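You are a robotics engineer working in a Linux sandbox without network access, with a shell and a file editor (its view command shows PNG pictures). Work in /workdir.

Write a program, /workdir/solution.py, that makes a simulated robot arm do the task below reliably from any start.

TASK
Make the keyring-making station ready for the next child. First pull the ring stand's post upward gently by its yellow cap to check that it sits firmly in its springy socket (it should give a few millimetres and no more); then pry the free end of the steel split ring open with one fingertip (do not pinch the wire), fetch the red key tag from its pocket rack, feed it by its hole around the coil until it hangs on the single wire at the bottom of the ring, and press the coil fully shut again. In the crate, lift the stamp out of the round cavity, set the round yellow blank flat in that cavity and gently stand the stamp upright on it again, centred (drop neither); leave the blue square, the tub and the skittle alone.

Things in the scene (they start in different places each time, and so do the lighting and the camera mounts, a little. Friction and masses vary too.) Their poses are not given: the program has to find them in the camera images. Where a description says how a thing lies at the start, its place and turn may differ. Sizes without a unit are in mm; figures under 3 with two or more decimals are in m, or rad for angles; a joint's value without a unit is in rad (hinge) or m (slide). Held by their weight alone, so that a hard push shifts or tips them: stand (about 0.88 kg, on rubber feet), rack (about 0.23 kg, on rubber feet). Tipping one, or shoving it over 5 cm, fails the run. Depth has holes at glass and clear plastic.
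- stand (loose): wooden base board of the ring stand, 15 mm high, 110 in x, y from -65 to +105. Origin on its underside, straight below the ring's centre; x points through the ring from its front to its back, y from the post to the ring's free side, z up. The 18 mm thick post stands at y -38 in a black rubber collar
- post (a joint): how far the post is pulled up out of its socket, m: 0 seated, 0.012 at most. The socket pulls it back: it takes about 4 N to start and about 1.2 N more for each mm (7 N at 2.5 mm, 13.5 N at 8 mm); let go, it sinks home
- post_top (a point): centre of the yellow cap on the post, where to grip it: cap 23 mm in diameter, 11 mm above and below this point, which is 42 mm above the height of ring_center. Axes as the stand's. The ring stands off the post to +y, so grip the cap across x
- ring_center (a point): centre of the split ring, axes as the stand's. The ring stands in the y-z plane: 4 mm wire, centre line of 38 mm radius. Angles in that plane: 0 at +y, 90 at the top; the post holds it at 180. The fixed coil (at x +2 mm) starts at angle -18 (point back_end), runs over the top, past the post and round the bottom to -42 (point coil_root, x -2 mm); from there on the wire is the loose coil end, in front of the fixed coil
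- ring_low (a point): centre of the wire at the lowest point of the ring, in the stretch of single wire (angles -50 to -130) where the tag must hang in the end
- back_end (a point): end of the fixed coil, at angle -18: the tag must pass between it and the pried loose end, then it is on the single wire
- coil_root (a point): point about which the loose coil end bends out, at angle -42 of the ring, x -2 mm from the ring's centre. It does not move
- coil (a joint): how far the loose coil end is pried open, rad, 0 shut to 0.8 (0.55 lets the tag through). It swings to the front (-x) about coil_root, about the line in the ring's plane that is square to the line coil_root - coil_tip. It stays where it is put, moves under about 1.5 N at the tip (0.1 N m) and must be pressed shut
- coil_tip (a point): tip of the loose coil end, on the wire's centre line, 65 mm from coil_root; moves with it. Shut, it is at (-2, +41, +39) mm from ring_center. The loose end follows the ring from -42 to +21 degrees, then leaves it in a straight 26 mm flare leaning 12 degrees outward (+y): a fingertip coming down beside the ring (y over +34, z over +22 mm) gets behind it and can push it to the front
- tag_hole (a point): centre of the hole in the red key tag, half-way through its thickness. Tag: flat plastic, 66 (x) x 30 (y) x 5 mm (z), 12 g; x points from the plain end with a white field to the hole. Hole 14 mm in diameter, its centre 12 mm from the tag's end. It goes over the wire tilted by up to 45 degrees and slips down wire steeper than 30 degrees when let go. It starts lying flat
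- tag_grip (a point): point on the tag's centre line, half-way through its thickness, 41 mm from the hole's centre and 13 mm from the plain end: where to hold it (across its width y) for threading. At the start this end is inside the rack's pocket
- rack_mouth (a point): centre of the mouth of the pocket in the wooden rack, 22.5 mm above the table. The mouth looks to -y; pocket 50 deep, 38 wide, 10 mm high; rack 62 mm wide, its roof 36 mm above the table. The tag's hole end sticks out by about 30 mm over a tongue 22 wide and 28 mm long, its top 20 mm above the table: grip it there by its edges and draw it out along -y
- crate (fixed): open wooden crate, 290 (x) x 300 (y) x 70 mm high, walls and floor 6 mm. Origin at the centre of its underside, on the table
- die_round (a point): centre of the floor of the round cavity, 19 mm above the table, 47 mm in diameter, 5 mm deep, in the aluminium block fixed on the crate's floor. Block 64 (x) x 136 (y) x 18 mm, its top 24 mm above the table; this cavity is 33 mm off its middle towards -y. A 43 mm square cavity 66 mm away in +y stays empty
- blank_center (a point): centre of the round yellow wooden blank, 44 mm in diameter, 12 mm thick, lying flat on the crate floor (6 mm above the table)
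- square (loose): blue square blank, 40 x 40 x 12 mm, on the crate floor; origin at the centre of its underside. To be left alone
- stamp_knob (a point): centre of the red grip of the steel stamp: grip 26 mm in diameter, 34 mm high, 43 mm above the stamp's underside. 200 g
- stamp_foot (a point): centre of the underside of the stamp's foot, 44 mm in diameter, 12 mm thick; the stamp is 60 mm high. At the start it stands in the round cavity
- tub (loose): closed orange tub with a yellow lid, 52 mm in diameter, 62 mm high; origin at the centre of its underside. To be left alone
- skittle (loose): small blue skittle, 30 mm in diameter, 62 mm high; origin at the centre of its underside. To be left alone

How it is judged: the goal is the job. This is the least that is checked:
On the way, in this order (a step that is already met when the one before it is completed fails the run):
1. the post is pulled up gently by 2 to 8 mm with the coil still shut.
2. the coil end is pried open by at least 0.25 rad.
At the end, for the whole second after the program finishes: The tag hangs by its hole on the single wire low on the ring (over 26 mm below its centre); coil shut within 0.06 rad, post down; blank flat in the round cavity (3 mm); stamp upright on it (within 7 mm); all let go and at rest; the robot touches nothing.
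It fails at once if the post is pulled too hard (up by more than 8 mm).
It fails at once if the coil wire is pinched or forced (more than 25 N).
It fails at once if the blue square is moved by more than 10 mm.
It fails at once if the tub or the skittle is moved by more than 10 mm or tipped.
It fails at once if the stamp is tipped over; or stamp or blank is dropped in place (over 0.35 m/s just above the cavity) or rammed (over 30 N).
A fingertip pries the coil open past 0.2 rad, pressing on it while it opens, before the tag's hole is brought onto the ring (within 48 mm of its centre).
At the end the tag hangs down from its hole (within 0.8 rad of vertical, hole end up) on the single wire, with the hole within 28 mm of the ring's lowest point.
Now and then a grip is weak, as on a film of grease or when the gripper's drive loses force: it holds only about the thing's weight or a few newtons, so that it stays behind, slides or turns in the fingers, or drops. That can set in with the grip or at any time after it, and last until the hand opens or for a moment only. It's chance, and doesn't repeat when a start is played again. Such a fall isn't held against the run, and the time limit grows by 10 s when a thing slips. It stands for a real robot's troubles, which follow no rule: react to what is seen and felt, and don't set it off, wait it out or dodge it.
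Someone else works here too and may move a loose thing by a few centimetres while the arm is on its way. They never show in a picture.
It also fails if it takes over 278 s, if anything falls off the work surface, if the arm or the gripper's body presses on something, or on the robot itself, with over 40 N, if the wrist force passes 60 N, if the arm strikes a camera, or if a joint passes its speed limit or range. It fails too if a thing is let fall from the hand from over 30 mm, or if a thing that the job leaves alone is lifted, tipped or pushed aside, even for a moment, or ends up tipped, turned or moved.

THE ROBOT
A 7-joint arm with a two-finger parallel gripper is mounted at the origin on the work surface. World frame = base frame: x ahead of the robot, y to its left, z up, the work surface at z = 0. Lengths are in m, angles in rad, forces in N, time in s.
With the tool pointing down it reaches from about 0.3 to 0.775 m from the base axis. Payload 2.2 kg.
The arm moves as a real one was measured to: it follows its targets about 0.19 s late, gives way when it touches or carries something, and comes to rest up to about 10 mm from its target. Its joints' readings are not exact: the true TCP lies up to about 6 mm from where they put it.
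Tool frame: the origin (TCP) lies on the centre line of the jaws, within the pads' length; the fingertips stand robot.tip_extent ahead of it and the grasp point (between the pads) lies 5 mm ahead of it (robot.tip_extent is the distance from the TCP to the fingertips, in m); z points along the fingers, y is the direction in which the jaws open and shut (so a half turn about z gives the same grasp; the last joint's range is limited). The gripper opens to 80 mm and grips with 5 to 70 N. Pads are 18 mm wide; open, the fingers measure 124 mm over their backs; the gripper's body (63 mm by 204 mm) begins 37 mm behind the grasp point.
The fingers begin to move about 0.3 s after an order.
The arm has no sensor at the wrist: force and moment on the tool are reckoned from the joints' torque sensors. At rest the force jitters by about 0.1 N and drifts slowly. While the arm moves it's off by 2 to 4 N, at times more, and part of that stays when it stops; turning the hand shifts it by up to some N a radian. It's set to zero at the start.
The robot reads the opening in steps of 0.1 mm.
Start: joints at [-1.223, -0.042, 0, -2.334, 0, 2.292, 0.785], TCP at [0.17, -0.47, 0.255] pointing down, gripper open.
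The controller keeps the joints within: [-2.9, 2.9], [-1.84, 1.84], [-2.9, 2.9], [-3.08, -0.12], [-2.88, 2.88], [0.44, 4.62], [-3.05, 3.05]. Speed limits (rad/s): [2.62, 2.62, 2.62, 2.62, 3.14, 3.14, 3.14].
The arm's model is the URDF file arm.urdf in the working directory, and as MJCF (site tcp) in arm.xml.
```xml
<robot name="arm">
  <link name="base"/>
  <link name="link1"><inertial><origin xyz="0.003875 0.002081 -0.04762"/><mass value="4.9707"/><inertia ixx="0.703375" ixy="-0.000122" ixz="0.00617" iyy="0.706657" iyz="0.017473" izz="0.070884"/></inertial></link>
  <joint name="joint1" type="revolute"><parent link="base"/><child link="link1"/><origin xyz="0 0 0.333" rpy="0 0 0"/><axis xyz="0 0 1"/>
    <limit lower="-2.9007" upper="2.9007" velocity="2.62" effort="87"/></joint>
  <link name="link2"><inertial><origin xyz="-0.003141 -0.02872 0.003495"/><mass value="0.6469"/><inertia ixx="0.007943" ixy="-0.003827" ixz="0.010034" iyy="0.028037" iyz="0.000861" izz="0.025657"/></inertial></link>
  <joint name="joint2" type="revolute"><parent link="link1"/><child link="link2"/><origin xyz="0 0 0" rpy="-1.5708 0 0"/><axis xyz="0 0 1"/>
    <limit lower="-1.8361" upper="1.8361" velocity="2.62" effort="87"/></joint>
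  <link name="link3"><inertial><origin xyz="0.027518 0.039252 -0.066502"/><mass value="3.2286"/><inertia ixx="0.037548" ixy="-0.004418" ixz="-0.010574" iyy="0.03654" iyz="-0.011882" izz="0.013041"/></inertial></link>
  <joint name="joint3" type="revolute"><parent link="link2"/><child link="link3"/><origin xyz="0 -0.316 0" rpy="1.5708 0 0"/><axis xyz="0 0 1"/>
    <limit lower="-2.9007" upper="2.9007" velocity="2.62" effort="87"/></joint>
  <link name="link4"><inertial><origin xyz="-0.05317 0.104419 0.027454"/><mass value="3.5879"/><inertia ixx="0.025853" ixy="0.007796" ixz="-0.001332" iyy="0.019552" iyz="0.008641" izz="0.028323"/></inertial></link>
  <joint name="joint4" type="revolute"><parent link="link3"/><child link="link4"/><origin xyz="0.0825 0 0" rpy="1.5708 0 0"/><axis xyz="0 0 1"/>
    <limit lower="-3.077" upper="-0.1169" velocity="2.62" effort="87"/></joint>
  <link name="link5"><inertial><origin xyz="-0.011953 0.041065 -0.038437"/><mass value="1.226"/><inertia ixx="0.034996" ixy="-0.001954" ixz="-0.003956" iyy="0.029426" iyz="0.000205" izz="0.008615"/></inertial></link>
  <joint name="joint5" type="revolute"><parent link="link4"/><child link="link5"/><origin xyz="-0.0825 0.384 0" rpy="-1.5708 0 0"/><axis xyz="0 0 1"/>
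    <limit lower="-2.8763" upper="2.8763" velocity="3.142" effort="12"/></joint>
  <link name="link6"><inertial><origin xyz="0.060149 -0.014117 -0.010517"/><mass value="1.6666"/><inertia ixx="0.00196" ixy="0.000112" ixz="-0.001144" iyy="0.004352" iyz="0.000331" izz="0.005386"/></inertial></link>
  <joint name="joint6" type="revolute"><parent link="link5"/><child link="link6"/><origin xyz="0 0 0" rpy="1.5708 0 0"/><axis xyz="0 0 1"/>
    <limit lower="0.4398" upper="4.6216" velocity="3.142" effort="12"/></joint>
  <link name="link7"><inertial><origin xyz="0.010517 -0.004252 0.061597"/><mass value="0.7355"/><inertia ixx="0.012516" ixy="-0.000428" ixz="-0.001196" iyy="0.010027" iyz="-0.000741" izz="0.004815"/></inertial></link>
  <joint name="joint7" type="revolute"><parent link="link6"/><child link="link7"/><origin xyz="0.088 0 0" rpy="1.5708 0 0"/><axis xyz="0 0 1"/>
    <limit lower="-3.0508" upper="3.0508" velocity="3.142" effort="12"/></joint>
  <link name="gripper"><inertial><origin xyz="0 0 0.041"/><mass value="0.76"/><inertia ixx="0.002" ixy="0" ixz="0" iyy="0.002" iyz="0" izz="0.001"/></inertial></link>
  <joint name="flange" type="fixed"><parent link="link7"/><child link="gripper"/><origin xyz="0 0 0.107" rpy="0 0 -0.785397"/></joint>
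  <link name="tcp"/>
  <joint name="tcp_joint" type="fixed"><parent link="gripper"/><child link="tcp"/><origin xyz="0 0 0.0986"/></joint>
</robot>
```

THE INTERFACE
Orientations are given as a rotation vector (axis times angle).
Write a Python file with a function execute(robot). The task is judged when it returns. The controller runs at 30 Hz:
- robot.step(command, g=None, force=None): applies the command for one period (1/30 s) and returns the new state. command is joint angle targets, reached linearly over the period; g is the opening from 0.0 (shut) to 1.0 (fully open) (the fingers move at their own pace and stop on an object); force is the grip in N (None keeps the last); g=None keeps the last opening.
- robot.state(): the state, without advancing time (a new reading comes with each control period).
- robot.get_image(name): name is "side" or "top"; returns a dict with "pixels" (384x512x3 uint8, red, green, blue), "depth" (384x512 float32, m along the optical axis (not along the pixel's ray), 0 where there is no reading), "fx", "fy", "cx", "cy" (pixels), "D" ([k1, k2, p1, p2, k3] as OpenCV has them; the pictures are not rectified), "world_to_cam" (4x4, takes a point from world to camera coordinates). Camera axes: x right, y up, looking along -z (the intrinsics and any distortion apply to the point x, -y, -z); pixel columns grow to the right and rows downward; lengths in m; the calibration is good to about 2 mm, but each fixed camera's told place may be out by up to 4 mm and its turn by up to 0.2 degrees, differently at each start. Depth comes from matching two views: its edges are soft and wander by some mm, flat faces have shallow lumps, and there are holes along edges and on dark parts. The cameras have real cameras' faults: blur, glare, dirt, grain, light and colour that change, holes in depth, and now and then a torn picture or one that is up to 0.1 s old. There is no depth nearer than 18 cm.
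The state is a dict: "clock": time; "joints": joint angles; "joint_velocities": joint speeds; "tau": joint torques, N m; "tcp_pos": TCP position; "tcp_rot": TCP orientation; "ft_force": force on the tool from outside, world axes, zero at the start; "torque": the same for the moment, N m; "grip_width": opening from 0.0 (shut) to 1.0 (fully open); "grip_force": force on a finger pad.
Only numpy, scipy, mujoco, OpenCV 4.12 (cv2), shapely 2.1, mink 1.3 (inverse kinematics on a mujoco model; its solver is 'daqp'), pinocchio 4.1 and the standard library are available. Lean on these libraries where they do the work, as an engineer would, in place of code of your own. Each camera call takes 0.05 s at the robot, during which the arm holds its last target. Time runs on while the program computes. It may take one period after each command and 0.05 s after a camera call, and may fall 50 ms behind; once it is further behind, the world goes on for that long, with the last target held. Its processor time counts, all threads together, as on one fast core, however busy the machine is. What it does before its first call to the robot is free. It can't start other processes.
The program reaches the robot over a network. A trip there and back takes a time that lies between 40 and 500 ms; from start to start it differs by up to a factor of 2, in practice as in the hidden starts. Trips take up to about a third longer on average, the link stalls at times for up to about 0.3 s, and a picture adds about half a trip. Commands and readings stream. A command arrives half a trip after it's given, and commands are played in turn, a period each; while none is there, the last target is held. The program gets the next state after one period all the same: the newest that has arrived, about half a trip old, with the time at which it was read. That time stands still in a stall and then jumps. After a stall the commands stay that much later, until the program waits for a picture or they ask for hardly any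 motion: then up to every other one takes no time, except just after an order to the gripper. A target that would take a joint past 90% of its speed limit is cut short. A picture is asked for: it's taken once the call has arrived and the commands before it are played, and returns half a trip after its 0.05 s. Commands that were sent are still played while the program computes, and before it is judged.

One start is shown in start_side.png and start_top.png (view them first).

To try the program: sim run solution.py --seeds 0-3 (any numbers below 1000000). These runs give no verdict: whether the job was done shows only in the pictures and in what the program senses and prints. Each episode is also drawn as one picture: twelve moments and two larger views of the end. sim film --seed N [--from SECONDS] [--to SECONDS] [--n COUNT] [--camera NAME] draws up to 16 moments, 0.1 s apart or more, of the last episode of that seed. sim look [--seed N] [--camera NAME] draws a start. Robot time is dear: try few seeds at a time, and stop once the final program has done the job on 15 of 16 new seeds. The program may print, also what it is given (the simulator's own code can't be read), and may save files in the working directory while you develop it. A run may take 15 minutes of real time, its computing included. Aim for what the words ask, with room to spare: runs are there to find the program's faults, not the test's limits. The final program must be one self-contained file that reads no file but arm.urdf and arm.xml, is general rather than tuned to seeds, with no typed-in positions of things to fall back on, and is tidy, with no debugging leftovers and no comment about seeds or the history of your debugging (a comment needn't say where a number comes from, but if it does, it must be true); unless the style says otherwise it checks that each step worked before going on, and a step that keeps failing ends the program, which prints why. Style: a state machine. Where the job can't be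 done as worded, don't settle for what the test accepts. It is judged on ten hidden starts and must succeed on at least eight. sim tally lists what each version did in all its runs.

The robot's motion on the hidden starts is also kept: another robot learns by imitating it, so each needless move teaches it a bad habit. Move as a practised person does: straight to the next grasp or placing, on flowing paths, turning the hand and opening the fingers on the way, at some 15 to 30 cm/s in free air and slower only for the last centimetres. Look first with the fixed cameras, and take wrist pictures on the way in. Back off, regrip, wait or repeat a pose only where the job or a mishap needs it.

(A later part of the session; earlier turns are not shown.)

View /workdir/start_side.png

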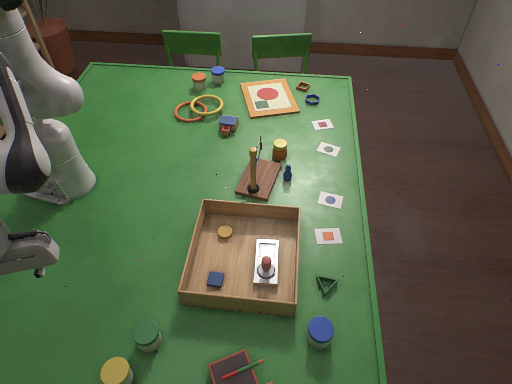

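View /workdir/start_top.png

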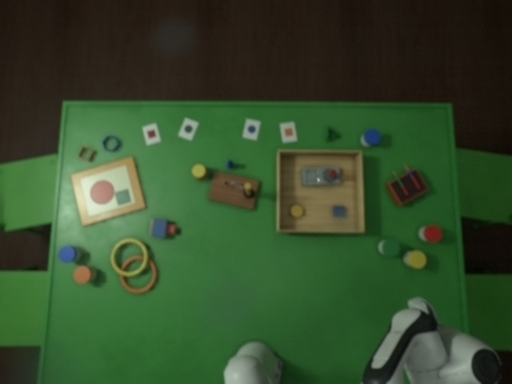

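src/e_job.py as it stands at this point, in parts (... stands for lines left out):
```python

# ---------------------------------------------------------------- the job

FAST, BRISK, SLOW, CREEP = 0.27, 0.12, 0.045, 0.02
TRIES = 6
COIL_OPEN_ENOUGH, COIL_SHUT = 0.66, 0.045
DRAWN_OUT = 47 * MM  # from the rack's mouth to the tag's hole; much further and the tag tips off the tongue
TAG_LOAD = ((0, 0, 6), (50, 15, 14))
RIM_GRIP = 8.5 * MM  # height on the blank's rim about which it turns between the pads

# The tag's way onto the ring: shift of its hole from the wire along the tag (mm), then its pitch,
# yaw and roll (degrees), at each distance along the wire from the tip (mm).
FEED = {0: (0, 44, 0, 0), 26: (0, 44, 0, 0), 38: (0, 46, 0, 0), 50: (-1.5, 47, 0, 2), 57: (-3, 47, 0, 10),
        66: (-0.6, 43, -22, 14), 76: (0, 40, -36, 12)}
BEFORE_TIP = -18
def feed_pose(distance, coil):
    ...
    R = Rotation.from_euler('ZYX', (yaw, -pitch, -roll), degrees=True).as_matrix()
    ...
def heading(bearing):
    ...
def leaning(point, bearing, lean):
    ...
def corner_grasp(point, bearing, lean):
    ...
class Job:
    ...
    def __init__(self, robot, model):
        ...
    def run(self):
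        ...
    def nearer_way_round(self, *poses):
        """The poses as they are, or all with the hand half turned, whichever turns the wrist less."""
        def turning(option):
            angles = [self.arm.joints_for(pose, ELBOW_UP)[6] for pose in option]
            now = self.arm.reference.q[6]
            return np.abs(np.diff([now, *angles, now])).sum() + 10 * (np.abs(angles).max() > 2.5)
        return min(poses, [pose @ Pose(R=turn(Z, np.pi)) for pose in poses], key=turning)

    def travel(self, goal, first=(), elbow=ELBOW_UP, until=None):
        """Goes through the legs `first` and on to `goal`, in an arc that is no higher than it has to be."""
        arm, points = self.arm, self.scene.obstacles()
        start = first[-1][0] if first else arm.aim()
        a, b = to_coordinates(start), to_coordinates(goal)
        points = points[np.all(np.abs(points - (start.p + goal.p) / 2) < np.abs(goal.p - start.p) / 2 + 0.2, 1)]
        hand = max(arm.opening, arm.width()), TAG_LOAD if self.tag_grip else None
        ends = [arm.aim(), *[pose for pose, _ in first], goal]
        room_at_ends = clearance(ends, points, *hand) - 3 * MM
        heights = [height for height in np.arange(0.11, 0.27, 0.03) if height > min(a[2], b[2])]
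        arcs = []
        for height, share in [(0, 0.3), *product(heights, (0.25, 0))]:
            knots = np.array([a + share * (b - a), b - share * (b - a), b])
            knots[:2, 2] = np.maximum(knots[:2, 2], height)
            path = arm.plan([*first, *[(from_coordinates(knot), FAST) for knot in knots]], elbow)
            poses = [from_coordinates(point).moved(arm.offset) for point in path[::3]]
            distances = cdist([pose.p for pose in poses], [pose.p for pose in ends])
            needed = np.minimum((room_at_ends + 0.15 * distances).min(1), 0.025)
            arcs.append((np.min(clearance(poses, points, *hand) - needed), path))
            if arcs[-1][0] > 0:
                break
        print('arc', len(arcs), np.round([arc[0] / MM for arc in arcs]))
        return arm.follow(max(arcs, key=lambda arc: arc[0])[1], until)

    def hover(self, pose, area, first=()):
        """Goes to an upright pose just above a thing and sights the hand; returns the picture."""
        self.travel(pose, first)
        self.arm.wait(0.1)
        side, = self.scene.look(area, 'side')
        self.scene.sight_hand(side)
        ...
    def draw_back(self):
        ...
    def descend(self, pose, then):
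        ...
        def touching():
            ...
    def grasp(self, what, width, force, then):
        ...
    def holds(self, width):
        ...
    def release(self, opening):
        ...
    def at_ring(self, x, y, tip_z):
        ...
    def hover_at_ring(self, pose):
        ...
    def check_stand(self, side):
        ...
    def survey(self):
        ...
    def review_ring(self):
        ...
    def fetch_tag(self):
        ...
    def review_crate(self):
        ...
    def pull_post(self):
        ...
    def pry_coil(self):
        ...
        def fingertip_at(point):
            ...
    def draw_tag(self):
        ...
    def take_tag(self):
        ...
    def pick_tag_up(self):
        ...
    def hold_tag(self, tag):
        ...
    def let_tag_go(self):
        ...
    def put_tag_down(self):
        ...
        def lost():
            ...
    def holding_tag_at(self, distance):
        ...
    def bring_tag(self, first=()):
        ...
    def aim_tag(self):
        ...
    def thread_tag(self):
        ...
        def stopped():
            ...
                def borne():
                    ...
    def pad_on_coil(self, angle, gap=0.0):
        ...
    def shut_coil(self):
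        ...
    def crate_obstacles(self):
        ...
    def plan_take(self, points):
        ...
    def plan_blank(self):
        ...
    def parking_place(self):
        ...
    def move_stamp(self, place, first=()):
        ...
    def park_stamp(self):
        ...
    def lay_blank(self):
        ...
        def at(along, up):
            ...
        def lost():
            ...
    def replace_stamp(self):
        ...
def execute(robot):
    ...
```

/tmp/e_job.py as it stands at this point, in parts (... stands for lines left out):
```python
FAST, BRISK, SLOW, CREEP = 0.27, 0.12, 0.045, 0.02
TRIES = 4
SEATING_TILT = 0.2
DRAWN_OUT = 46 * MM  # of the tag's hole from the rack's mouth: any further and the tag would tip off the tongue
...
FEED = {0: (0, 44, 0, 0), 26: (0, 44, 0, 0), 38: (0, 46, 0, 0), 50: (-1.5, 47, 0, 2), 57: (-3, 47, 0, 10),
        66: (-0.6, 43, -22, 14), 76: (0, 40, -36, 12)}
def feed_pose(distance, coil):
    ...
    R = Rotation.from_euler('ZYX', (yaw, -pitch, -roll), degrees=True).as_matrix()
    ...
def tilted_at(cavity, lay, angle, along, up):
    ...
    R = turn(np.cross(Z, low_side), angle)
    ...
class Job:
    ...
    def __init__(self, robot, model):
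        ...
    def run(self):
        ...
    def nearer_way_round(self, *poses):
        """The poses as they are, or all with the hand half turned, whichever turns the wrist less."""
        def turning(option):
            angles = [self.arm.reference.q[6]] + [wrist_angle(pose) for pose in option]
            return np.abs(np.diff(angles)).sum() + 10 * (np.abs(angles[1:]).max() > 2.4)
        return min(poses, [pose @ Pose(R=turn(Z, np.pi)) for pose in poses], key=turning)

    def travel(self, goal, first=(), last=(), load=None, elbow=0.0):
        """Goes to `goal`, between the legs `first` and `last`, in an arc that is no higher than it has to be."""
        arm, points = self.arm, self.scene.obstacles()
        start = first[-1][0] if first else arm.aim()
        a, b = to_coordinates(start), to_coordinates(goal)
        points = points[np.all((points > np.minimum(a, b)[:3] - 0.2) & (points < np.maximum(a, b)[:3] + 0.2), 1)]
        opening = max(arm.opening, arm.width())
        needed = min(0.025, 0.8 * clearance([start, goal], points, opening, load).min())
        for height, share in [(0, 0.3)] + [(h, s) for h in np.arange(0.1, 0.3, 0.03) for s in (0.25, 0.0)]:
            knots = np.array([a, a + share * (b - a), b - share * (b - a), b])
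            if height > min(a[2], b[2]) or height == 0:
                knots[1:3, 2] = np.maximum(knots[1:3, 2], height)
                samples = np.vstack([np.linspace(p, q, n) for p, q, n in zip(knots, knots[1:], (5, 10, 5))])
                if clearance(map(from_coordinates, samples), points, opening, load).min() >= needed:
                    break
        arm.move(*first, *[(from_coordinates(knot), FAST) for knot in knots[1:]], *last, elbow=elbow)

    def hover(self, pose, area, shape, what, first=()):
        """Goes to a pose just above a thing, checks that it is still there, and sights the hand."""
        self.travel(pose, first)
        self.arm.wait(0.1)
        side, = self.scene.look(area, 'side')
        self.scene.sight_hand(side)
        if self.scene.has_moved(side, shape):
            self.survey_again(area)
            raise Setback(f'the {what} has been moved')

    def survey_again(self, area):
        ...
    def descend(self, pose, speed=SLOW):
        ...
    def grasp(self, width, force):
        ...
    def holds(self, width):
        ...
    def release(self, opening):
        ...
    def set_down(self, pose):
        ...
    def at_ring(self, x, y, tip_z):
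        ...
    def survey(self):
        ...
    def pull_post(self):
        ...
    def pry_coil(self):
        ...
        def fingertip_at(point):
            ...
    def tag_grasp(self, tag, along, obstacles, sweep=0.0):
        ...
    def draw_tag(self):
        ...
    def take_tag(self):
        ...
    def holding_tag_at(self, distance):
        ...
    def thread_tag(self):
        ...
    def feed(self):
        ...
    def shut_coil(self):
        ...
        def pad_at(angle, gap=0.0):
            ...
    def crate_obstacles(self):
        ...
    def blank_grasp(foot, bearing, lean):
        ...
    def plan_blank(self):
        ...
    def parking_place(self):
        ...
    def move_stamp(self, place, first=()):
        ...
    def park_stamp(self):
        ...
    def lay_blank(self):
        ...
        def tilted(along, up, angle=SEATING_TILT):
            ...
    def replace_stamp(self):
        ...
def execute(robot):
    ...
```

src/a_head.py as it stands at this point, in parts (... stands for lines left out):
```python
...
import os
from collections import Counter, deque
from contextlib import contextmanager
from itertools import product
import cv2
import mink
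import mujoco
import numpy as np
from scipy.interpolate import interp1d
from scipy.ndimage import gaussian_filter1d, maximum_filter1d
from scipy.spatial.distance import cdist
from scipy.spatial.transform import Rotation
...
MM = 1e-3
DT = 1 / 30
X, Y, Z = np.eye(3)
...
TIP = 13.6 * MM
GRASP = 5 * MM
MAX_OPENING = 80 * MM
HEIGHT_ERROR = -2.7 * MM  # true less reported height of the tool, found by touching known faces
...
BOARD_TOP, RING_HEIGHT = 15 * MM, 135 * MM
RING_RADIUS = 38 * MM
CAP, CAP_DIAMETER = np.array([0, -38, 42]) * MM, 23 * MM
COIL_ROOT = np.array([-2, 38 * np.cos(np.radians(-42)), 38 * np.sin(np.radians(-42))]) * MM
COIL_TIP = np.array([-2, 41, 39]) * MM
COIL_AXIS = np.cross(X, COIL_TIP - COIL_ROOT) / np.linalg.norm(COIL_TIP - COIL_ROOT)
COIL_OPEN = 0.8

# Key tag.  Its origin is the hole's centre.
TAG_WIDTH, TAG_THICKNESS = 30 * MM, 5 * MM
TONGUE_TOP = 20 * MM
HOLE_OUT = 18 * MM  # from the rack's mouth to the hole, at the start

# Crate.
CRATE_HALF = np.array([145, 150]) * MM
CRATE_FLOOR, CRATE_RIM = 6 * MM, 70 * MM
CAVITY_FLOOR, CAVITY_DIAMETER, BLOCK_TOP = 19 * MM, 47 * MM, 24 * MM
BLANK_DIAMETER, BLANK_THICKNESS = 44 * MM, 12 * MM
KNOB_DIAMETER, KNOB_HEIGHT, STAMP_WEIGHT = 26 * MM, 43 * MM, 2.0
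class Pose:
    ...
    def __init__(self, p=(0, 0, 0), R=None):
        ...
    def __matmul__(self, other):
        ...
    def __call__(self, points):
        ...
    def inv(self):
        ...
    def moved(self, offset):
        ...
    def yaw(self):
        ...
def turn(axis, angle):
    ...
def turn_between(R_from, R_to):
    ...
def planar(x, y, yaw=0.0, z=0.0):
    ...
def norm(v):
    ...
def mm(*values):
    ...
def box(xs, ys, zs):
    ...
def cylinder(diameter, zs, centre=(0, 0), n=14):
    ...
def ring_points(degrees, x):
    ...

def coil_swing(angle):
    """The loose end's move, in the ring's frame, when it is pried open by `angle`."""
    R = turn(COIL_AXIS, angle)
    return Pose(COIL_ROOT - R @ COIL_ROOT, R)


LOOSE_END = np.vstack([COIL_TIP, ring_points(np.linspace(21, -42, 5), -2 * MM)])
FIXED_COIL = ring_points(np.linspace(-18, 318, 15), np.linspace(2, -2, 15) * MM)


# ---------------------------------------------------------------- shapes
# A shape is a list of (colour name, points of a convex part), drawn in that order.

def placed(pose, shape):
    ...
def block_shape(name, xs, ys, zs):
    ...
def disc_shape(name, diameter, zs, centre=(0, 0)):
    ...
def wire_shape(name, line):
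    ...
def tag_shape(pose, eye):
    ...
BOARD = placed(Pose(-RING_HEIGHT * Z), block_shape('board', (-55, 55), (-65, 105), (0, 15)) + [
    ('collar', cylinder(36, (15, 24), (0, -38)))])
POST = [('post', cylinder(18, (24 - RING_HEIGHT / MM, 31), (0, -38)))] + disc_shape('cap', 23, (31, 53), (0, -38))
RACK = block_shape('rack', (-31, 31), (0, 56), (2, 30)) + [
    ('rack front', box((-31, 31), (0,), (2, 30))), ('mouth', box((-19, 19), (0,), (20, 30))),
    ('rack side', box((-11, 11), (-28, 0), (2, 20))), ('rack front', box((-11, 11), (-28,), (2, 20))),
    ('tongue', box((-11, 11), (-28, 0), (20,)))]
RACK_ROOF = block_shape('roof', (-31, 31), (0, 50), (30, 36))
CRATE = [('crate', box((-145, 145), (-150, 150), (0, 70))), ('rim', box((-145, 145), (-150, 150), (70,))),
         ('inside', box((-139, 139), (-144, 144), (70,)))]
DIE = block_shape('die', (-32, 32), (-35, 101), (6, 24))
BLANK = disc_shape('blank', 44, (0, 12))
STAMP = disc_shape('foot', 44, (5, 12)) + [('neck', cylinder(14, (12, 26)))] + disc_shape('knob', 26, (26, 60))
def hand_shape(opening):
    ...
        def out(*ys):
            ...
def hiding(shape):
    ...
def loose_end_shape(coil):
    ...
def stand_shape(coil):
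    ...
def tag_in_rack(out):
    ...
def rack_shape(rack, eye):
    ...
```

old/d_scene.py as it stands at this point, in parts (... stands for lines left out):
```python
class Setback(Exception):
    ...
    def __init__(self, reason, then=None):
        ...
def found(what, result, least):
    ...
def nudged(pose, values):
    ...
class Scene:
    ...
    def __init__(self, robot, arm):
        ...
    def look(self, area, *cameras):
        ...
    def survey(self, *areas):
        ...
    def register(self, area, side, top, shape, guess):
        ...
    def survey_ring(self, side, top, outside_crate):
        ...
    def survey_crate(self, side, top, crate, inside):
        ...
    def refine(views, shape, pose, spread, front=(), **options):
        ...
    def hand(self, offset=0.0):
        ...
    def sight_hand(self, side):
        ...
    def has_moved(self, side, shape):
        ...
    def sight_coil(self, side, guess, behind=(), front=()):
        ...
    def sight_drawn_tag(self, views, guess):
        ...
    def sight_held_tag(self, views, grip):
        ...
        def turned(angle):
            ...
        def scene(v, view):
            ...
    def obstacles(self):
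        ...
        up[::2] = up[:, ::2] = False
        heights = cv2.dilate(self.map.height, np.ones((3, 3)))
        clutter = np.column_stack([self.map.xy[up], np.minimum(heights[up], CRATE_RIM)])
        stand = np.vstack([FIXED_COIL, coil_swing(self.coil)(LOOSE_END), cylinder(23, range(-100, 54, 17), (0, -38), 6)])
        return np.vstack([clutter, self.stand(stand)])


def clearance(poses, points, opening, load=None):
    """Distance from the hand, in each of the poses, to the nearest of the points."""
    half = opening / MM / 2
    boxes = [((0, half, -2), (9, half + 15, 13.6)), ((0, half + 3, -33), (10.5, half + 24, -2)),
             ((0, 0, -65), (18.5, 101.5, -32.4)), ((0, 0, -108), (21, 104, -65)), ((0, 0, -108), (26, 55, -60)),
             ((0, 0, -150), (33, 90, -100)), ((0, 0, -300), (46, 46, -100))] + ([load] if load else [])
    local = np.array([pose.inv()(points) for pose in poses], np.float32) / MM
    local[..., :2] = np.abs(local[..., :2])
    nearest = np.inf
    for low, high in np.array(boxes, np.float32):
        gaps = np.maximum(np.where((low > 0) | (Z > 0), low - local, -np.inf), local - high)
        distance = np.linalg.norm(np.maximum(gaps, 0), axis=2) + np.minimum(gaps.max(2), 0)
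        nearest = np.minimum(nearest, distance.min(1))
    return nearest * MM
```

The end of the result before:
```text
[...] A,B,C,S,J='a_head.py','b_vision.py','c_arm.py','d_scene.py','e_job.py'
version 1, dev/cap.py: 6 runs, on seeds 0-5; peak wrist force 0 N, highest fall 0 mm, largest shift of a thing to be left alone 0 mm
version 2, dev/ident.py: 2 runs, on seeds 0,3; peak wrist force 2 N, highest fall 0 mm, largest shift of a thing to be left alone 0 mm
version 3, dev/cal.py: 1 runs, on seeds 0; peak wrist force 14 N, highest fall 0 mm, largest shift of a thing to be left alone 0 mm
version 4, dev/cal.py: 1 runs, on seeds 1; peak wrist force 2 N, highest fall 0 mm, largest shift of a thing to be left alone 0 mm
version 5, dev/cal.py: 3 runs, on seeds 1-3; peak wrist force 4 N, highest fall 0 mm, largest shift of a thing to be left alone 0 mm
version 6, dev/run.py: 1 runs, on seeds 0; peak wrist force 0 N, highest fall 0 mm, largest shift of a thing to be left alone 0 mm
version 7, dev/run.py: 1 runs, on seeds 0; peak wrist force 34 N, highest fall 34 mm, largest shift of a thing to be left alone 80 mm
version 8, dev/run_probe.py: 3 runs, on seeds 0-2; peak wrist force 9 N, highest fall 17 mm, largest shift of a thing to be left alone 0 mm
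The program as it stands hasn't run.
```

```bash
cd /workdir && export OMP_NUM_THREADS=1 OPENBLAS_NUM_THREADS=1 && python - <<'E'
exec(open('dev/ed.py').read())
sub(J,"""            arcs.append((np.min(clearance(poses, points, *hand) - needed), path))
""","""            arcs.append((np.min(clearance(poses, points, *hand) - needed), path))
            if len(arcs) in (1,3,13): print('   DBG', np.round((clearance(poses, points, *hand) - needed)/MM).astype(int).tolist(), np.round(room_at_ends/MM))
""")
E
timeout 900 python dev/tf.py 0 2 1 v | cut -c1-330 | head -70
```

```text
== 0  OK t=84 {'post': 3.12, 'coil': 0.79, 'tilt': 0.32, 'q7': 1.14, 'qv': 1.3, 'q4': 2.6, 'q3': 1.25, 'q5': 0.71, 'q6': 3.46} tag [ -0.45  -0.   -42.68] coil -0.000 rack 0 sq 0 moved [-1.81 -1.92]
   {'fL-ring': 61.2, 'fR-ring': 62.6, 'coil-fL': 1.8, 'ring-tag': 3.5, 'coil-fR': 3.4, 'blank-die': 9.4, 'blank-stamp': 9.3}
   DBG [226, 225, 219, 207, 191, 177, 166, 160, 155, 150, 146, 142, 139, 135, 130, 128, 127, 127, 128, 127, 125, 123, 112, 91, 70, 45, 21, 10, 8, 10, 10] [248.  32.]
arc 1 [8.]
The post gives 3.5 mm at about 8 N.
   DBG [12, 11, 8, -5, 0, 14, 24, 34, 18, 7, 3, 3] [34. 18.]
   DBG [12, 12, 9, 0, 7, 25, 39, 43, 24, 10, 4, 3] [34. 18.]
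arc 5 [-5. -5. -0. -3.  3.]
   DBG [3, 3, 6, 8, 6, 5, 0, -9, 0, 7, 13, 19, 26, 30, 21, 14, 6, -5, -14, -12, -4, 1, 3, 3] [ 0.  6.  5. 11.]
   DBG [3, 3, 6, 8, 6, 5, 0, -8, 7, 24, 39, 40, 31, 24, 17, 10, 2, -5, -10, -15, -11, -5, -1, 2, 3, 3] [ 0.  6.  5. 11.]
   DBG [3, 3, 6, 8, 7, 5, 0, -8, 6, 25, 46, 26, 14, 18, 34, 54, 67, 72, 72, 72, 72, 73, 73, 73, 73, 73, 73, 73, 72, 70, 68, 66, 64, 62, 61, 60, 58, 57, 56, 55, 54, 53, 52, 51, 51, 50, 50, 50, 49, 49, 49, 48, 46, 44, 42, 40, 39, 38, 37, 36, 35, 34, 33, 32, 31, 30, 29, 28, 27, 25, 24, 23, 21, 19, 17, 14, 10, 5, 3, 3] [ 0.  6.  5. 
arc 13 [-14. -14. -15. -14. -14.  -8.  -8.  -9.  -8.  -8.  -8.  -8.  -8.]
tag [ 0.11  1.1  -2.13] [-31.44   0.02  11.08] 0.0003894279207446285 1.0
stand [-1.19 -2.01  0.  ] 0.004357839238852357 1
44 s, shut_coil: the coil is not shut
   DBG [8, 8, 8, 8, 9] [30. 31.]
arc 1 [8.]
blank [ 42.    16.    38.84 -30.  ] 0.015370358
park 0.016624003535154745 [0.07 0.11 0.01]
   DBG [10, 9, 6, 3, -16, -27, -19, 6, 31, 53, 55, 47, 45, 40, 33, 27, 21, 13, 8, 8, 8] [32. 30.]
   DBG [10, 9, 7, 5, -15, -22, -17, 9, 35, 60, 69, 64, 63, 58, 53, 48, 41, 29, 18, 11, 8, 8] [32. 30.]
arc 9 [-27. -27. -22. -27. -16. -21. -11.  -1.   4.]
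stamp down 0.5858501116861176
blank [ 42.    16.    38.84 -30.  ] 0.015370358
   DBG [3, 3, 1, -1, -3, -5, -5, -2, 15, 21, 28, 38, 48, 35, 24, 15, 12, 11] [15. 20. 33.]
   DBG [3, 3, 1, -1, -3, -1, 2, 4, 14, 34, 39, 46, 57, 47, 36, 25, 16, 12, 11] [15. 20. 33.]
   DBG [3, 3, 1, -1, -3, 3, 17, 39, 65, 91, 117, 138, 150, 153, 156, 162, 173, 174, 168, 162, 154, 139, 117, 92, 68, 45, 27, 16, 12, 11] [15. 20. 33.]
arc 13 [-5. -4. -3. -3. -3. -3. -3. -3. -3. -3. -3. -3. -3.]
blank down [ 1.58  0.45 -0.79] [-0.32  0.9  -0.   -1.44 -0.21  1.92  0.42]
   DBG [3, 3, 4, 7, 10, 13, 13, 9, 5, 5, 7, 10, 8, 2, -1, -1, -1, 1, 3, 3] [16. 39. 19.]
arc 2 [-1.  3.]
stamp down 0.3263213118395447
The station is ready.
== 1  OK t=88 {'post': 3.12, 'coil': 0.77, 'tilt': 0.21, 'q7': 1.17, 'qv': 1.33, 'q4': 2.51, 'q3': 1.39, 'q5': 0.67, 'q6': 3.59} tag [ -3.57   1.86 -42.42] coil -0.000 rack 0 sq 0 moved [-0.36 -2.23]
   {'fL-ring': 60.9, 'fR-ring': 62.2, 'coil-fL': 1.9, 'ring-tag': 3.5, 'coil-fR': 3.7, 'blank-die': 10.4, 'blank-stamp': 10.3}
   DBG [265, 264, 258, 245, 229, 214, 203, 192, 182, 173, 164, 157, 150, 145, 136, 129, 126, 125, 126, 127, 125, 124, 110, 84, 56, 30, 11, 6, 9, 10, 10] [287.  32.]
arc 1 [6.]
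The post gives 3.5 mm at about 8 N.
   DBG [12, 12, 8, -2, 1, 15, 26, 37, 45, 26, 12, 5, 3] [34. 18.]
   DBG [12, 12, 10, 3, 7, 23, 39, 49, 59, 39, 23, 10, 4, 3] [34. 18.]
arc 3 [-2. -1.  3.]
   DBG [3, 3, 6, 8, 6, 5, 0, -9, -1, 7, 13, 20, 27, 33, 40, 46, 39, 27, 17, 9, 0, -6, -3, 0, 2, 3] [ 0.  6.  5. 11.]
   DBG [3, 3, 6, 8, 6, 5, 0, -8, 7, 24, 39, 48, 51, 53, 56, 56, 45, 35, 25, 17, 11, 4, -1, -2, 1, 2, 3, 3] [ 0.  6.  5. 11.]
   DBG [3, 3, 6, 8, 6, 5, 0, -8, 7, 25, 48, 69, 75, 87, 104, 115, 118, 113, 107, 101, 97, 94, 91, 87, 85, 85, 83, 81, 79, 78, 77, 76, 75, 75, 74, 73, 72, 72, 72, 71, 68, 65, 62, 62, 62, 60, 59, 57, 55, 52, 49, 44, 35, 21, 10, 4, 3] [ 0.  6.  5. 11.]
arc 13 [-9. -9. -8. -9. -8. -8. -8. -8. -8. -9. -8. -8. -8.]
tag [ 0.46 -0.03 -1.91] [-31.01  -0.     9.86] -0.0006110355737450392 1.0
stand [ 0.98 -2.75  0.  ] 0.01411426436330726 1
blank [ 38.   24.   42.5 -18. ] 0.015023362
park 0.016749537479189336 [0.01 0.1  0.01]
   DBG [9, 9, 6, 3, -17, -30, -19, 7, 29, 52, 48, 41, 35, 28, 22, 13, 9, 8, 8] [31. 30.]
   DBG [9, 9, 7, 4, -16, -24, -16, 10, 36, 59, 64, 59, 54, 49, 42, 29, 18, 11, 8, 8] [31. 30.]
arc 9 [-30. -30. -24. -29. -18. -23. -11.  -0.   3.]
stamp down 0.09012021640566331
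blank [ 38.   24.   42.5 -18. ] 0.015023362
   DBG [3, 3, 1, -1, -3, -3, -3, -2, 11, 30, 45, 39, 32, 26, 20, 16, 13, 13] [15. 20. 35.]
   DBG [3, 3, 1, -1, -3, 0, 4, 7, 12, 27, 46, 48, 43, 37, 32, 25, 18, 14, 13] [15. 20. 35.]
   DBG [3, 3, 1, -1, -3, 3, 17, 39, 65, 92, 118, 130, 145, 153, 155, 161, 168, 165, 162, 159, 151, 136, 114, 90, 66, 44, 27, 16, 13, 13] [15. 20. 35.]
arc 13 [-3. -3. -3. -3. -3. -3. -3. -3. -3. -3. -3. -3. -3.]
blank down [ 0.47  0.65 -0.75] [-0.32  0.92 -0.   -1.4  -0.19  2.14  0.16]
   DBG [3, 3, 3, 5, 10, 16, 18, 17, 17, 10, 2, -5, -8, -9, -5, -2, 2, 3, 3] [18. 41. 19.]
arc 2 [-9.  3.]
stamp down 0.24104858773456306
The station is ready.
```

```bash
cd /workdir && export OMP_NUM_THREADS=1 OPENBLAS_NUM_THREADS=1 && python - <<'E'
exec(open('dev/ed.py').read())
between(J,"    def travel(self","    def hover(self",'''    def travel(self, goal, first=(), elbow=ELBOW_UP, until=None):
        """Goes through the legs `first` and on to `goal`, like a taut string over whatever is in the way."""
        arm, points = self.arm, self.scene.obstacles()
        start = first[-1][0] if first else arm.aim()
        points = points[np.all(np.abs(points - (start.p + goal.p) / 2) < np.abs(goal.p - start.p) / 2 + 0.2, 1)]
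        hand = max(arm.opening, arm.width()), self.tag_grip and self.tag_grip(TAG_CORNERS)
        room_at_ends = clearance([start, goal], points, *hand) - 4 * MM
        knots = np.linspace(to_coordinates(start), to_coordinates(goal), 7)
        for n in range(6):
            path = arm.plan([*first, *[(from_coordinates(knot), FAST) for knot in knots], (goal, FAST)], elbow)
            poses = [from_coordinates(point).moved(arm.offset) for point in path[::3]]
            places = np.array([pose.p for pose in poses])
            from_ends = cdist(places, [start.p, goal.p])
            lack = np.minimum((room_at_ends + 0.15 * from_ends).min(1), 0.025) - clearance(poses, points, *hand)
            lack[:from_ends[:, 0].argmin() + 1] = 0
            if lack.max() < 3 * MM:
                break
            nearest = cdist(knots[:, :2], places[:, :2]).argmin(0)
            knots[:, 2] += [np.max(lack + 8 * MM, where=(nearest == i) & (lack > 0), initial=0) for i in range(len(knots))]
            for _ in range(20):
                knots[1:-1, 2] = np.maximum(knots[1:-1, 2], (knots[:-2, 2] + knots[2:, 2]) / 2)
        print('arc', n, round(lack.max() / MM), np.round(knots[:, 2] / MM), round(goal.p[2] / MM), round(len(path) * DT, 1))
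        return arm.follow(path, until)

''')
sub(J,"TAG_LOAD = ((0, 0, 6), (50, 15, 14))\n","")
sub(A,"TONGUE_TOP = 20","TONGUE_TOP = 20")
sub(A,"LOOSE_END = np.vstack","TAG_CORNERS = box((-54, 12), (-15, 15), (-2.5, 2.5))\nLOOSE_END = np.vstack")
between(S,"def clearance(",None,'''def clearance(poses, points, opening, load=None):
    """Distance from the hand, in each of the poses, to the nearest of the points.

    The hand is a set of boxes (in mm) that are mirrored in the tool's y; one more encloses the points `load`.
    """
    half = opening / MM / 2
    boxes = [((-9, half, -2), (9, half + 15, 13.6)), ((-10.5, half + 3, -33), (10.5, half + 24, -2))]
    boxes += [((-x, -y, back), (x, y, front)) for x, y, back, front in (
        (17, 97, -65, -32.4), (18.5, 101.5, -65, -36), (21, 104, -108, -65), (26, 55, -108, -60),
        (33, 90, -150, -100), (46, 46, -300, -100))]
    if load is not None:
        boxes.append((load.min(0) / MM, load.max(0) / MM))
    local = np.array([pose.inv()(points) for pose in poses], np.float32) / MM
    local[..., 1] = np.abs(local[..., 1])
    nearest = np.inf
    for low, high in np.array(boxes, np.float32):
        gaps = np.maximum(low - local, local - high)
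        distance = np.linalg.norm(np.maximum(gaps, 0), axis=2) + np.minimum(gaps.max(2), 0)
        nearest = np.minimum(nearest, distance.min(1))
    return nearest * MM
''')
E
timeout 900 python dev/tf.py 0 6 1 v | cut -c1-250 | grep -v "^tag\|^stand\|^blank\|^park\|^stamp"| head -90
```

```text
== 0  OK t=83 {'post': 3.13, 'coil': 0.79, 'tilt': 0.31, 'q7': 1.14, 'qv': 1.3, 'q4': 2.6, 'q3': 1.24, 'q5': 0.71, 'q6': 3.47} tag [ -1.5    2.33 -42.74] coil -0.000 rack 0 sq 0 moved [-1.43 -2.2 ]
   {'fL-ring': 61.4, 'fR-ring': 77.3, 'coil-fL': 1.9, 'ring-tag': 4.1, 'coil-fR': 3.5, 'blank-die': 11.3, 'blank-stamp': 11.2}
arc 0 0 [255. 250. 244. 239. 233. 228. 223.] 223 3.1
The post gives 3.5 mm at about 8 N.
arc 1 1 [208. 199. 173. 147. 121.  94.  68.] 68 1.1
arc 5 1 [ 58.  93. 128. 164. 182. 174. 165.] 155 2.4
44 s, shut_coil: the coil is not shut
arc 0 0 [220. 220. 220. 219. 219. 219. 219.] 219 0.5
arc 1 3 [220. 237. 211. 186. 161. 136. 111.] 111 2.1
arc 1 1 [ 96. 108. 104. 100.  96.  92.  87.] 87 1.8
arc 0 0 [80. 83. 86. 89. 92. 95. 98.] 98 2.0
The station is ready.
== 1  OK t=86 {'post': 3.13, 'coil': 0.77, 'tilt': 0.21, 'q7': 1.17, 'qv': 1.16, 'q4': 2.51, 'q3': 1.21, 'q5': 0.67, 'q6': 3.59} tag [ -3.9    1.17 -42.2 ] coil -0.001 rack 0 sq 0 moved [-0.36 -2.23]
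   {'fL-ring': 61.0, 'fR-ring': 62.1, 'coil-fL': 1.9, 'ring-tag': 4.5, 'coil-fR': 4.0, 'blank-die': 10.6, 'blank-stamp': 10.5}
arc 0 0 [255. 250. 244. 239. 233. 228. 223.] 223 3.0
The post gives 3.5 mm at about 8 N.
arc 0 2 [208. 185. 161. 138. 115.  91.  68.] 68 1.3
arc 0 2 [ 58.  74.  90. 106. 122. 137. 153.] 153 2.6
arc 2 0 [220. 240. 226. 197. 169. 140. 111.] 111 1.9
arc 1 0 [108. 106. 102.  98.  95.  91.  88.] 88 1.8
arc 1 0 [ 80.  87.  95. 102. 108. 108. 107.] 98 1.9
The station is ready.
== 2  OK t=99 {'post': 2.75, 'coil': 0.78, 'tilt': 0.43, 'q7': 2.37, 'qv': 1.3, 'q4': 2.84, 'q3': 1.22, 'q5': 0.31, 'q6': 3.49} tag [ -0.77   0.6  -42.73] coil -0.000 rack 0 sq 0 moved [ 1.22 -0.2 ]
   {'fR-ring': 62.7, 'fL-ring': 61.0, 'coil-fL': 2.1, 'ring-tag': 6.3, 'coil-fR': 3.7, 'blank-die': 11.1, 'blank-stamp': 11.0}
arc 0 0 [255. 250. 244. 239. 233. 228. 223.] 223 3.2
The post gives 4.2 mm at about 8 N.
arc 5 3 [208. 214. 205. 197. 180. 164.  85.] 68 1.2
arc 0 0 [ 58.  74.  90. 106. 122. 138. 154.] 154 2.6
31 s, aim_tag: the coil is no longer open far enough
arc 0 1 [154. 140. 126. 112.  98.  84.  71.] 71 1.9
arc 0 0 [ 56.  88. 120. 153. 185. 218. 250.] 250 1.9
arc 0 0 [250. 243. 237. 230. 223. 216. 210.] 210 1.9
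arc 4 1 [208. 206. 204. 201. 169. 112.  56.] 56 1.4
arc 1 0 [ 56.  75.  95. 115. 131. 147. 159.] 151 2.2
arc 1 3 [220. 238. 212. 187. 162. 136. 111.] 111 2.0
arc 1 0 [ 96. 106. 103.  99.  95.  91.  88.] 88 1.6
arc 1 0 [ 80.  94. 108. 111. 112. 109.  98.] 98 1.9
The station is ready.
== 3  OK t=82 {'post': 2.37, 'coil': 0.74, 'tilt': 0.32, 'q7': 1.17, 'qv': 1.16, 'q4': 2.59, 'q3': 1.28, 'q5': 0.76, 'q6': 3.99} tag [ -1.83   1.36 -42.86] coil -0.000 rack 0 sq 0 moved [-1.33 -1.59]
   {'fR-ring': 62.4, 'fL-ring': 60.4, 'coil-fL': 2.1, 'ring-tag': 5.5, 'coil-fR': 3.3, 'blank-die': 11.9, 'blank-stamp': 11.8}
arc 0 0 [255. 250. 244. 239. 233. 228. 223.] 223 3.1
The post gives 5.7 mm at about 8 N.
arc 1 1 [208. 200. 173. 147. 121.  94.  68.] 68 1.2
arc 3 1 [ 58.  84. 110. 136. 162. 170. 165.] 156 2.8
arc 0 1 [220. 201. 183. 165. 147. 129. 111.] 111 2.0
arc 1 0 [ 96. 105. 105. 100.  96.  92.  88.] 88 1.9
arc 1 0 [ 80.  99. 107. 112. 110. 108.  98.] 98 1.9
The station is ready.
== 4  OK t=81 {'post': 3.18, 'coil': 0.79, 'tilt': 0.06, 'q7': 2.14, 'qv': 1.36, 'q4': 2.82, 'q3': 1.47, 'q5': 0.49, 'q6': 4.0} tag [ -0.99  -2.04 -42.71] coil -0.000 rack 0 sq 0 moved [-0.57 -0.9 ]
   {'fL-ring': 60.6, 'fR-ring': 60.7, 'coil-fL': 1.9, 'ring-tag': 5.9, 'coil-fR': 4.5, 'blank-die': 10.3, 'blank-stamp': 10.2}
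arc 0 0 [255. 250. 244. 239. 233. 228. 223.] 223 2.9
The post gives 3.4 mm at about 8 N.
arc 0 0 [208. 185. 161. 138. 115.  91.  68.] 68 1.2
arc 5 5 [ 58. 111. 163. 194. 202. 182. 163.] 152 3.7
arc 1 3 [220. 235. 210. 185. 160. 136. 111.] 111 2.2
arc 1 0 [ 96. 108. 104. 100.  96.  92.  88.] 88 1.6
arc 0 1 [79. 83. 86. 89. 92. 95. 98.] 98 1.6
The station is ready.
== 5  OK t=82 {'post': 3.24, 'coil': 0.78, 'tilt': 0.12, 'q7': 1.31, 'qv': 1.13, 'q4': 2.55, 'q3': 1.23, 'q5': 0.52, 'q6': 3.62} tag [ -2.57   1.94 -42.6 ] coil -0.001 rack 0 sq 0 moved [-0.06 -0.52]
   {'fR-ring': 61.8, 'fL-ring': 60.8, 'coil-fL': 1.9, 'ring-tag': 5.2, 'coil-fR': 2.6, 'blank-die': 11.6, 'blank-stamp': 11.5}
arc 0 0 [255. 250. 244. 239. 233. 228. 223.] 223 3.1
The post gives 3.7 mm at about 8 N.
arc 1 1 [208. 202. 175. 148. 122.  95.  68.] 68 1.3
arc 0 0 [ 58.  74.  90. 106. 122. 138. 154.] 154 2.6
arc 2 0 [220. 238. 212. 187. 162. 136. 111.] 111 1.9
arc 1 0 [110. 119. 118. 112. 105.  96.  87.] 87 3.0
arc 1 0 [ 80.  93.  99. 103. 106. 105.  98.] 98 2.4
The station is ready.
```

```bash
cd /workdir && python - <<'E'
import pickle,numpy as np
np.set_printoptions(precision=3,suppress=True,linewidth=200)
L=pickle.load(open('/tmp/f2.pkl','rb'))
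last=0
for l in L:
    if 14<l[0]<33 and (abs(l[2]-last)>.01): print(round(l[0],2),round(l[2],3),l[5],l[7],l[6]); last=l[2]
print()
L=pickle.load(open('/tmp/f0.pkl','rb'))
for l in L[::4]:
    if 39<l[0]<46: print(round(l[0],2),round(l[2],3),l[5])
E
```

```text
14.0 0.027 {'coil-fL': np.float64(1.8)} [0.567 0.21  0.179] [ 0.319  0.358  0.038 -2.008 -0.017  2.369 -0.209]
14.07 0.046 {'coil-fL': np.float64(1.8)} [0.566 0.21  0.179] [ 0.319  0.355  0.038 -2.013 -0.017  2.373 -0.208]
14.1 0.057 {'coil-fL': np.float64(1.8)} [0.565 0.21  0.179] [ 0.32   0.353  0.038 -2.016 -0.017  2.375 -0.207]
14.13 0.069 {'coil-fL': np.float64(1.8)} [0.565 0.211 0.179] [ 0.32   0.352  0.038 -2.019 -0.017  2.376 -0.206]
14.17 0.082 {'coil-fL': np.float64(1.8)} [0.564 0.211 0.179] [ 0.321  0.35   0.038 -2.021 -0.018  2.378 -0.206]
14.2 0.096 {'coil-fL': np.float64(1.8)} [0.563 0.211 0.179] [ 0.321  0.348  0.039 -2.024 -0.018  2.379 -0.205]
14.23 0.111 {'coil-fL': np.float64(1.8)} [0.562 0.211 0.178] [ 0.322  0.346  0.039 -2.027 -0.018  2.381 -0.204]
14.27 0.126 {'coil-fL': np.float64(1.8)} [0.561 0.211 0.178] [ 0.322  0.344  0.039 -2.031 -0.018  2.382 -0.203]
14.3 0.143 {'coil-fL': np.float64(1.8)} [0.56  0.211 0.178] [ 0.323  0.343  0.039 -2.034 -0.018  2.384 -0.202]
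14.33 0.159 {'coil-fL': np.float64(1.8)} [0.559 0.211 0.178] [ 0.323  0.341  0.039 -2.037 -0.018  2.385 -0.202]
14.37 0.176 {'coil-fL': np.float64(1.8)} [0.559 0.212 0.178] [ 0.324  0.339  0.04  -2.04  -0.018  2.386 -0.201]
14.4 0.193 {'coil-fL': np.float64(1.8)} [0.558 0.212 0.178] [ 0.324  0.337  0.04  -2.044 -0.018  2.388 -0.2  ]
14.43 0.21 {'coil-fL': np.float64(1.8)} [0.557 0.212 0.178] [ 0.325  0.335  0.04  -2.047 -0.018  2.389 -0.199]
14.47 0.227 {'coil-fL': np.float64(1.8)} [0.556 0.212 0.178] [ 0.325  0.333  0.04  -2.05  -0.018  2.39  -0.198]
14.5 0.244 {'coil-fL': np.float64(1.8)} [0.555 0.212 0.177] [ 0.326  0.332  0.041 -2.053 -0.018  2.392 -0.198]
14.53 0.262 {'coil-fL': np.float64(1.8)} [0.554 0.212 0.177] [ 0.326  0.33   0.041 -2.057 -0.018  2.393 -0.197]
14.57 0.279 {'coil-fL': np.float64(1.8)} [0.553 0.212 0.177] [ 0.327  0.328  0.041 -2.06  -0.018  2.395 -0.196]
14.6 0.296 {'coil-fL': np.float64(1.8)} [0.552 0.212 0.177] [ 0.327  0.327  0.041 -2.063 -0.018  2.396 -0.195]
14.63 0.313 {'coil-fL': np.float64(1.9)} [0.551 0.213 0.177] [ 0.328  0.325  0.042 -2.066 -0.018  2.398 -0.194]
14.67 0.329 {'coil-fL': np.float64(1.9)} [0.55  0.213 0.176] [ 0.328  0.324  0.042 -2.069 -0.018  2.399 -0.194]
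14.7 0.346 {'coil-fL': np.float64(1.9)} [0.549 0.213 0.176] [ 0.328  0.322  0.042 -2.072 -0.018  2.401 -0.193]
14.73 0.363 {'coil-fL': np.float64(1.9)} [0.548 0.213 0.176] [ 0.329  0.321  0.042 -2.076 -0.018  2.402 -0.192]
14.77 0.379 {'coil-fL': np.float64(1.9)} [0.547 0.213 0.175] [ 0.329  0.319  0.042 -2.079 -0.018  2.404 -0.191]
14.8 0.396 {'coil-fL': np.float64(1.9)} [0.547 0.213 0.175] [ 0.33   0.318  0.043 -2.082 -0.018  2.406 -0.191]
14.83 0.412 {'coil-fL': np.float64(1.9)} [0.546 0.213 0.175] [ 0.33   0.317  0.043 -2.085 -0.018  2.407 -0.19 ]
14.87 0.429 {'coil-fL': np.float64(1.9)} [0.545 0.213 0.174] [ 0.331  0.315  0.043 -2.088 -0.018  2.409 -0.189]
14.9 0.446 {'coil-fL': np.float64(1.9)} [0.544 0.213 0.174] [ 0.331  0.314  0.043 -2.091 -0.019  2.411 -0.188]
14.93 0.463 {'coil-fL': np.float64(1.9)} [0.543 0.213 0.174] [ 0.332  0.313  0.044 -2.094 -0.019  2.413 -0.187]
14.97 0.48 {'coil-fL': np.float64(1.9)} [0.542 0.214 0.173] [ 0.332  0.312  0.044 -2.097 -0.019  2.414 -0.187]
15.0 0.497 {'coil-fL': np.float64(1.9)} [0.541 0.214 0.173] [ 0.332  0.311  0.044 -2.1   -0.019  2.416 -0.186]
15.03 0.514 {'coil-fL': np.float64(1.9)} [0.541 0.214 0.172] [ 0.333  0.309  0.044 -2.103 -0.019  2.418 -0.185]
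15.07 0.532 {'coil-fL': np.float64(1.9)} [0.54  0.214 0.172] [ 0.333  0.308  0.044 -2.107 -0.019  2.42  -0.184]
15.1 0.55 {'coil-fL': np.float64(2.0)} [0.539 0.214 0.171] [ 0.334  0.307  0.045 -2.11  -0.019  2.422 -0.184]
15.13 0.568 {'coil-fL': np.float64(2.0)} [0.538 0.214 0.171] [ 0.334  0.306  0.045 -2.113 -0.019  2.424 -0.183]
15.17 0.586 {'coil-fL': np.float64(2.0)} [0.537 0.214 0.17 ] [ 0.335  0.305  0.045 -2.116 -0.019  2.426 -0.182]
15.2 0.603 {'coil-fL': np.float64(2.0)} [0.536 0.214 0.17 ] [ 0.335  0.305  0.045 -2.119 -0.019  2.428 -0.182]
15.23 0.621 {'coil-fL': np.float64(2.0)} [0.535 0.214 0.169] [ 0.335  0.304  0.045 -2.122 -0.019  2.43  -0.181]
15.27 0.637 {'coil-fL': np.float64(2.0)} [0.535 0.214 0.169] [ 0.336  0.303  0.046 -2.124 -0.019  2.431 -0.18 ]
15.3 0.652 {'coil-fL': np.float64(2.0)} [0.534 0.214 0.168] [ 0.336  0.303  0.046 -2.127 -0.019  2.433 -0.18 ]
15.33 0.665 {'coil-fL': np.float64(2.0)} [0.533 0.214 0.168] [ 0.336  0.302  0.046 -2.129 -0.019  2.434 -0.179]
15.37 0.677 {'coil-fL': np.float64(2.0)} [0.533 0.214 0.168] [ 0.337  0.302  0.046 -2.13  -0.019  2.436 -0.179]
15.43 0.693 {'coil-fL': np.float64(2.0)} [0.532 0.214 0.167] [ 0.337  0.301  0.046 -2.133 -0.019  2.437 -0.178]
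15.53 0.703 {'coil-fL': np.float64(2.0)} [0.532 0.214 0.167] [ 0.337  0.301  0.046 -2.134 -0.019  2.438 -0.178]
16.07 0.718 {'coil-fL': np.float64(2.1)} [0.531 0.214 0.166] [ 0.338  0.301  0.046 -2.136 -0.02   2.439 -0.176]
16.13 0.73 {'coil-fL': np.float64(2.1)} [0.531 0.214 0.166] [ 0.338  0.301  0.046 -2.137 -0.02   2.441 -0.176]
16.2 0.743 {'coil-fL': np.float64(2.1)} [0.53  0.214 0.165] [ 0.338  0.301  0.047 -2.139 -0.02   2.442 -0.175]
16.27 0.755 {'coil-fL': np.float64(2.1)} [0.53  0.214 0.165] [ 0.338  0.301  0.047 -2.14  -0.02   2.443 -0.175]
16.37 0.768 {'coil-fL': np.float64(2.1)} [0.529 0.214 0.164] [ 0.339  0.301  0.047 -2.142 -0.02   2.444 -0.174]
28.33 0.755 {'fL-tag': np.float64(40.0), 'fR-tag': np.float64(40.0)} [0.46  0.245 0.041] [ 0.518  0.473 -0.027 -2.323 -0.088  2.836  0.088]
28.37 0.721 {'fL-tag': np.float64(40.0), 'fR-tag': np.float64(40.0)} [0.46  0.245 0.044] [ 0.521  0.464 -0.031 -2.327 -0.087  2.832  0.081]
28.4 0.685 {'fL-tag': np.float64(40.0), 'fR-tag': np.float64(40.0)} [0.46  0.244 0.047] [ 0.527  0.456 -0.037 -2.331 -0.086  2.829  0.073]
28.43 0.65 {'fL-tag': np.float64(40.0), 'fR-tag': np.float64(40.0)} [0.46  0.244 0.05 ] [ 0.537  0.448 -0.046 -2.335 -0.086  2.828  0.062]
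28.47 0.63 {'fL-tag': np.float64(40.0), 'fR-tag': np.float64(40.0)} [0.46  0.243 0.053] [ 0.55   0.44  -0.059 -2.339 -0.086  2.828  0.047]
28.57 0.615 {'fL-tag': np.float64(40.0), 'fR-tag': np.float64(40.0)} [0.462 0.242 0.062] [ 0.61   0.419 -0.117 -2.354 -0.093  2.84  -0.012]

39.1 0.79 {}
39.23 0.79 {}
39.37 0.79 {}
39.5 0.79 {}
39.63 0.79 {}
39.77 0.79 {}
39.9 0.79 {}
40.03 0.79 {}
40.17 0.79 {}
40.3 0.79 {}
40.43 0.79 {}
40.57 0.785 {'coil-fR': np.float64(2.8)}
40.7 0.749 {'coil-fR': np.float64(1.7)}
40.83 0.697 {'coil-fR': np.float64(2.0)}
40.97 0.627 {'coil-fR': np.float64(2.0)}
41.1 0.553 {'coil-fR': np.float64(2.0)}
41.23 0.482 {'coil-fR': np.float64(2.2)}
41.37 0.443 {'coil-fR': np.float64(2.3)}
41.5 0.432 {'coil-fR': np.float64(2.2)}
41.63 0.399 {'coil-fR': np.float64(2.2)}
41.77 0.335 {'coil-fR': np.float64(2.1)}
41.9 0.263 {'coil-fR': np.float64(2.0)}
42.03 0.204 {'coil-fR': np.float64(1.9)}
42.17 0.198 {'coil-fR': np.float64(1.9)}
42.3 0.182 {'coil-fR': np.float64(1.9)}
42.43 0.159 {'coil-fR': np.float64(1.8)}
42.57 0.144 {'coil-fR': np.float64(1.9)}
42.7 0.135 {'coil-fR': np.float64(1.8)}
42.83 0.123 {}
42.97 0.107 {}
43.1 0.104 {}
43.23 0.104 {}
43.37 0.104 {}
43.5 0.104 {}
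43.63 0.104 {}
43.77 0.104 {}
43.9 0.104 {}
44.03 0.104 {}
44.17 0.104 {}
44.3 0.104 {}
44.43 0.104 {}
44.57 0.104 {}
44.7 0.104 {}
44.83 0.104 {}
44.97 0.104 {}
45.1 0.104 {}
45.23 0.104 {}
45.37 0.104 {}
45.5 0.104 {}
45.63 0.104 {}
45.77 0.104 {}
45.9 0.104 {}
```

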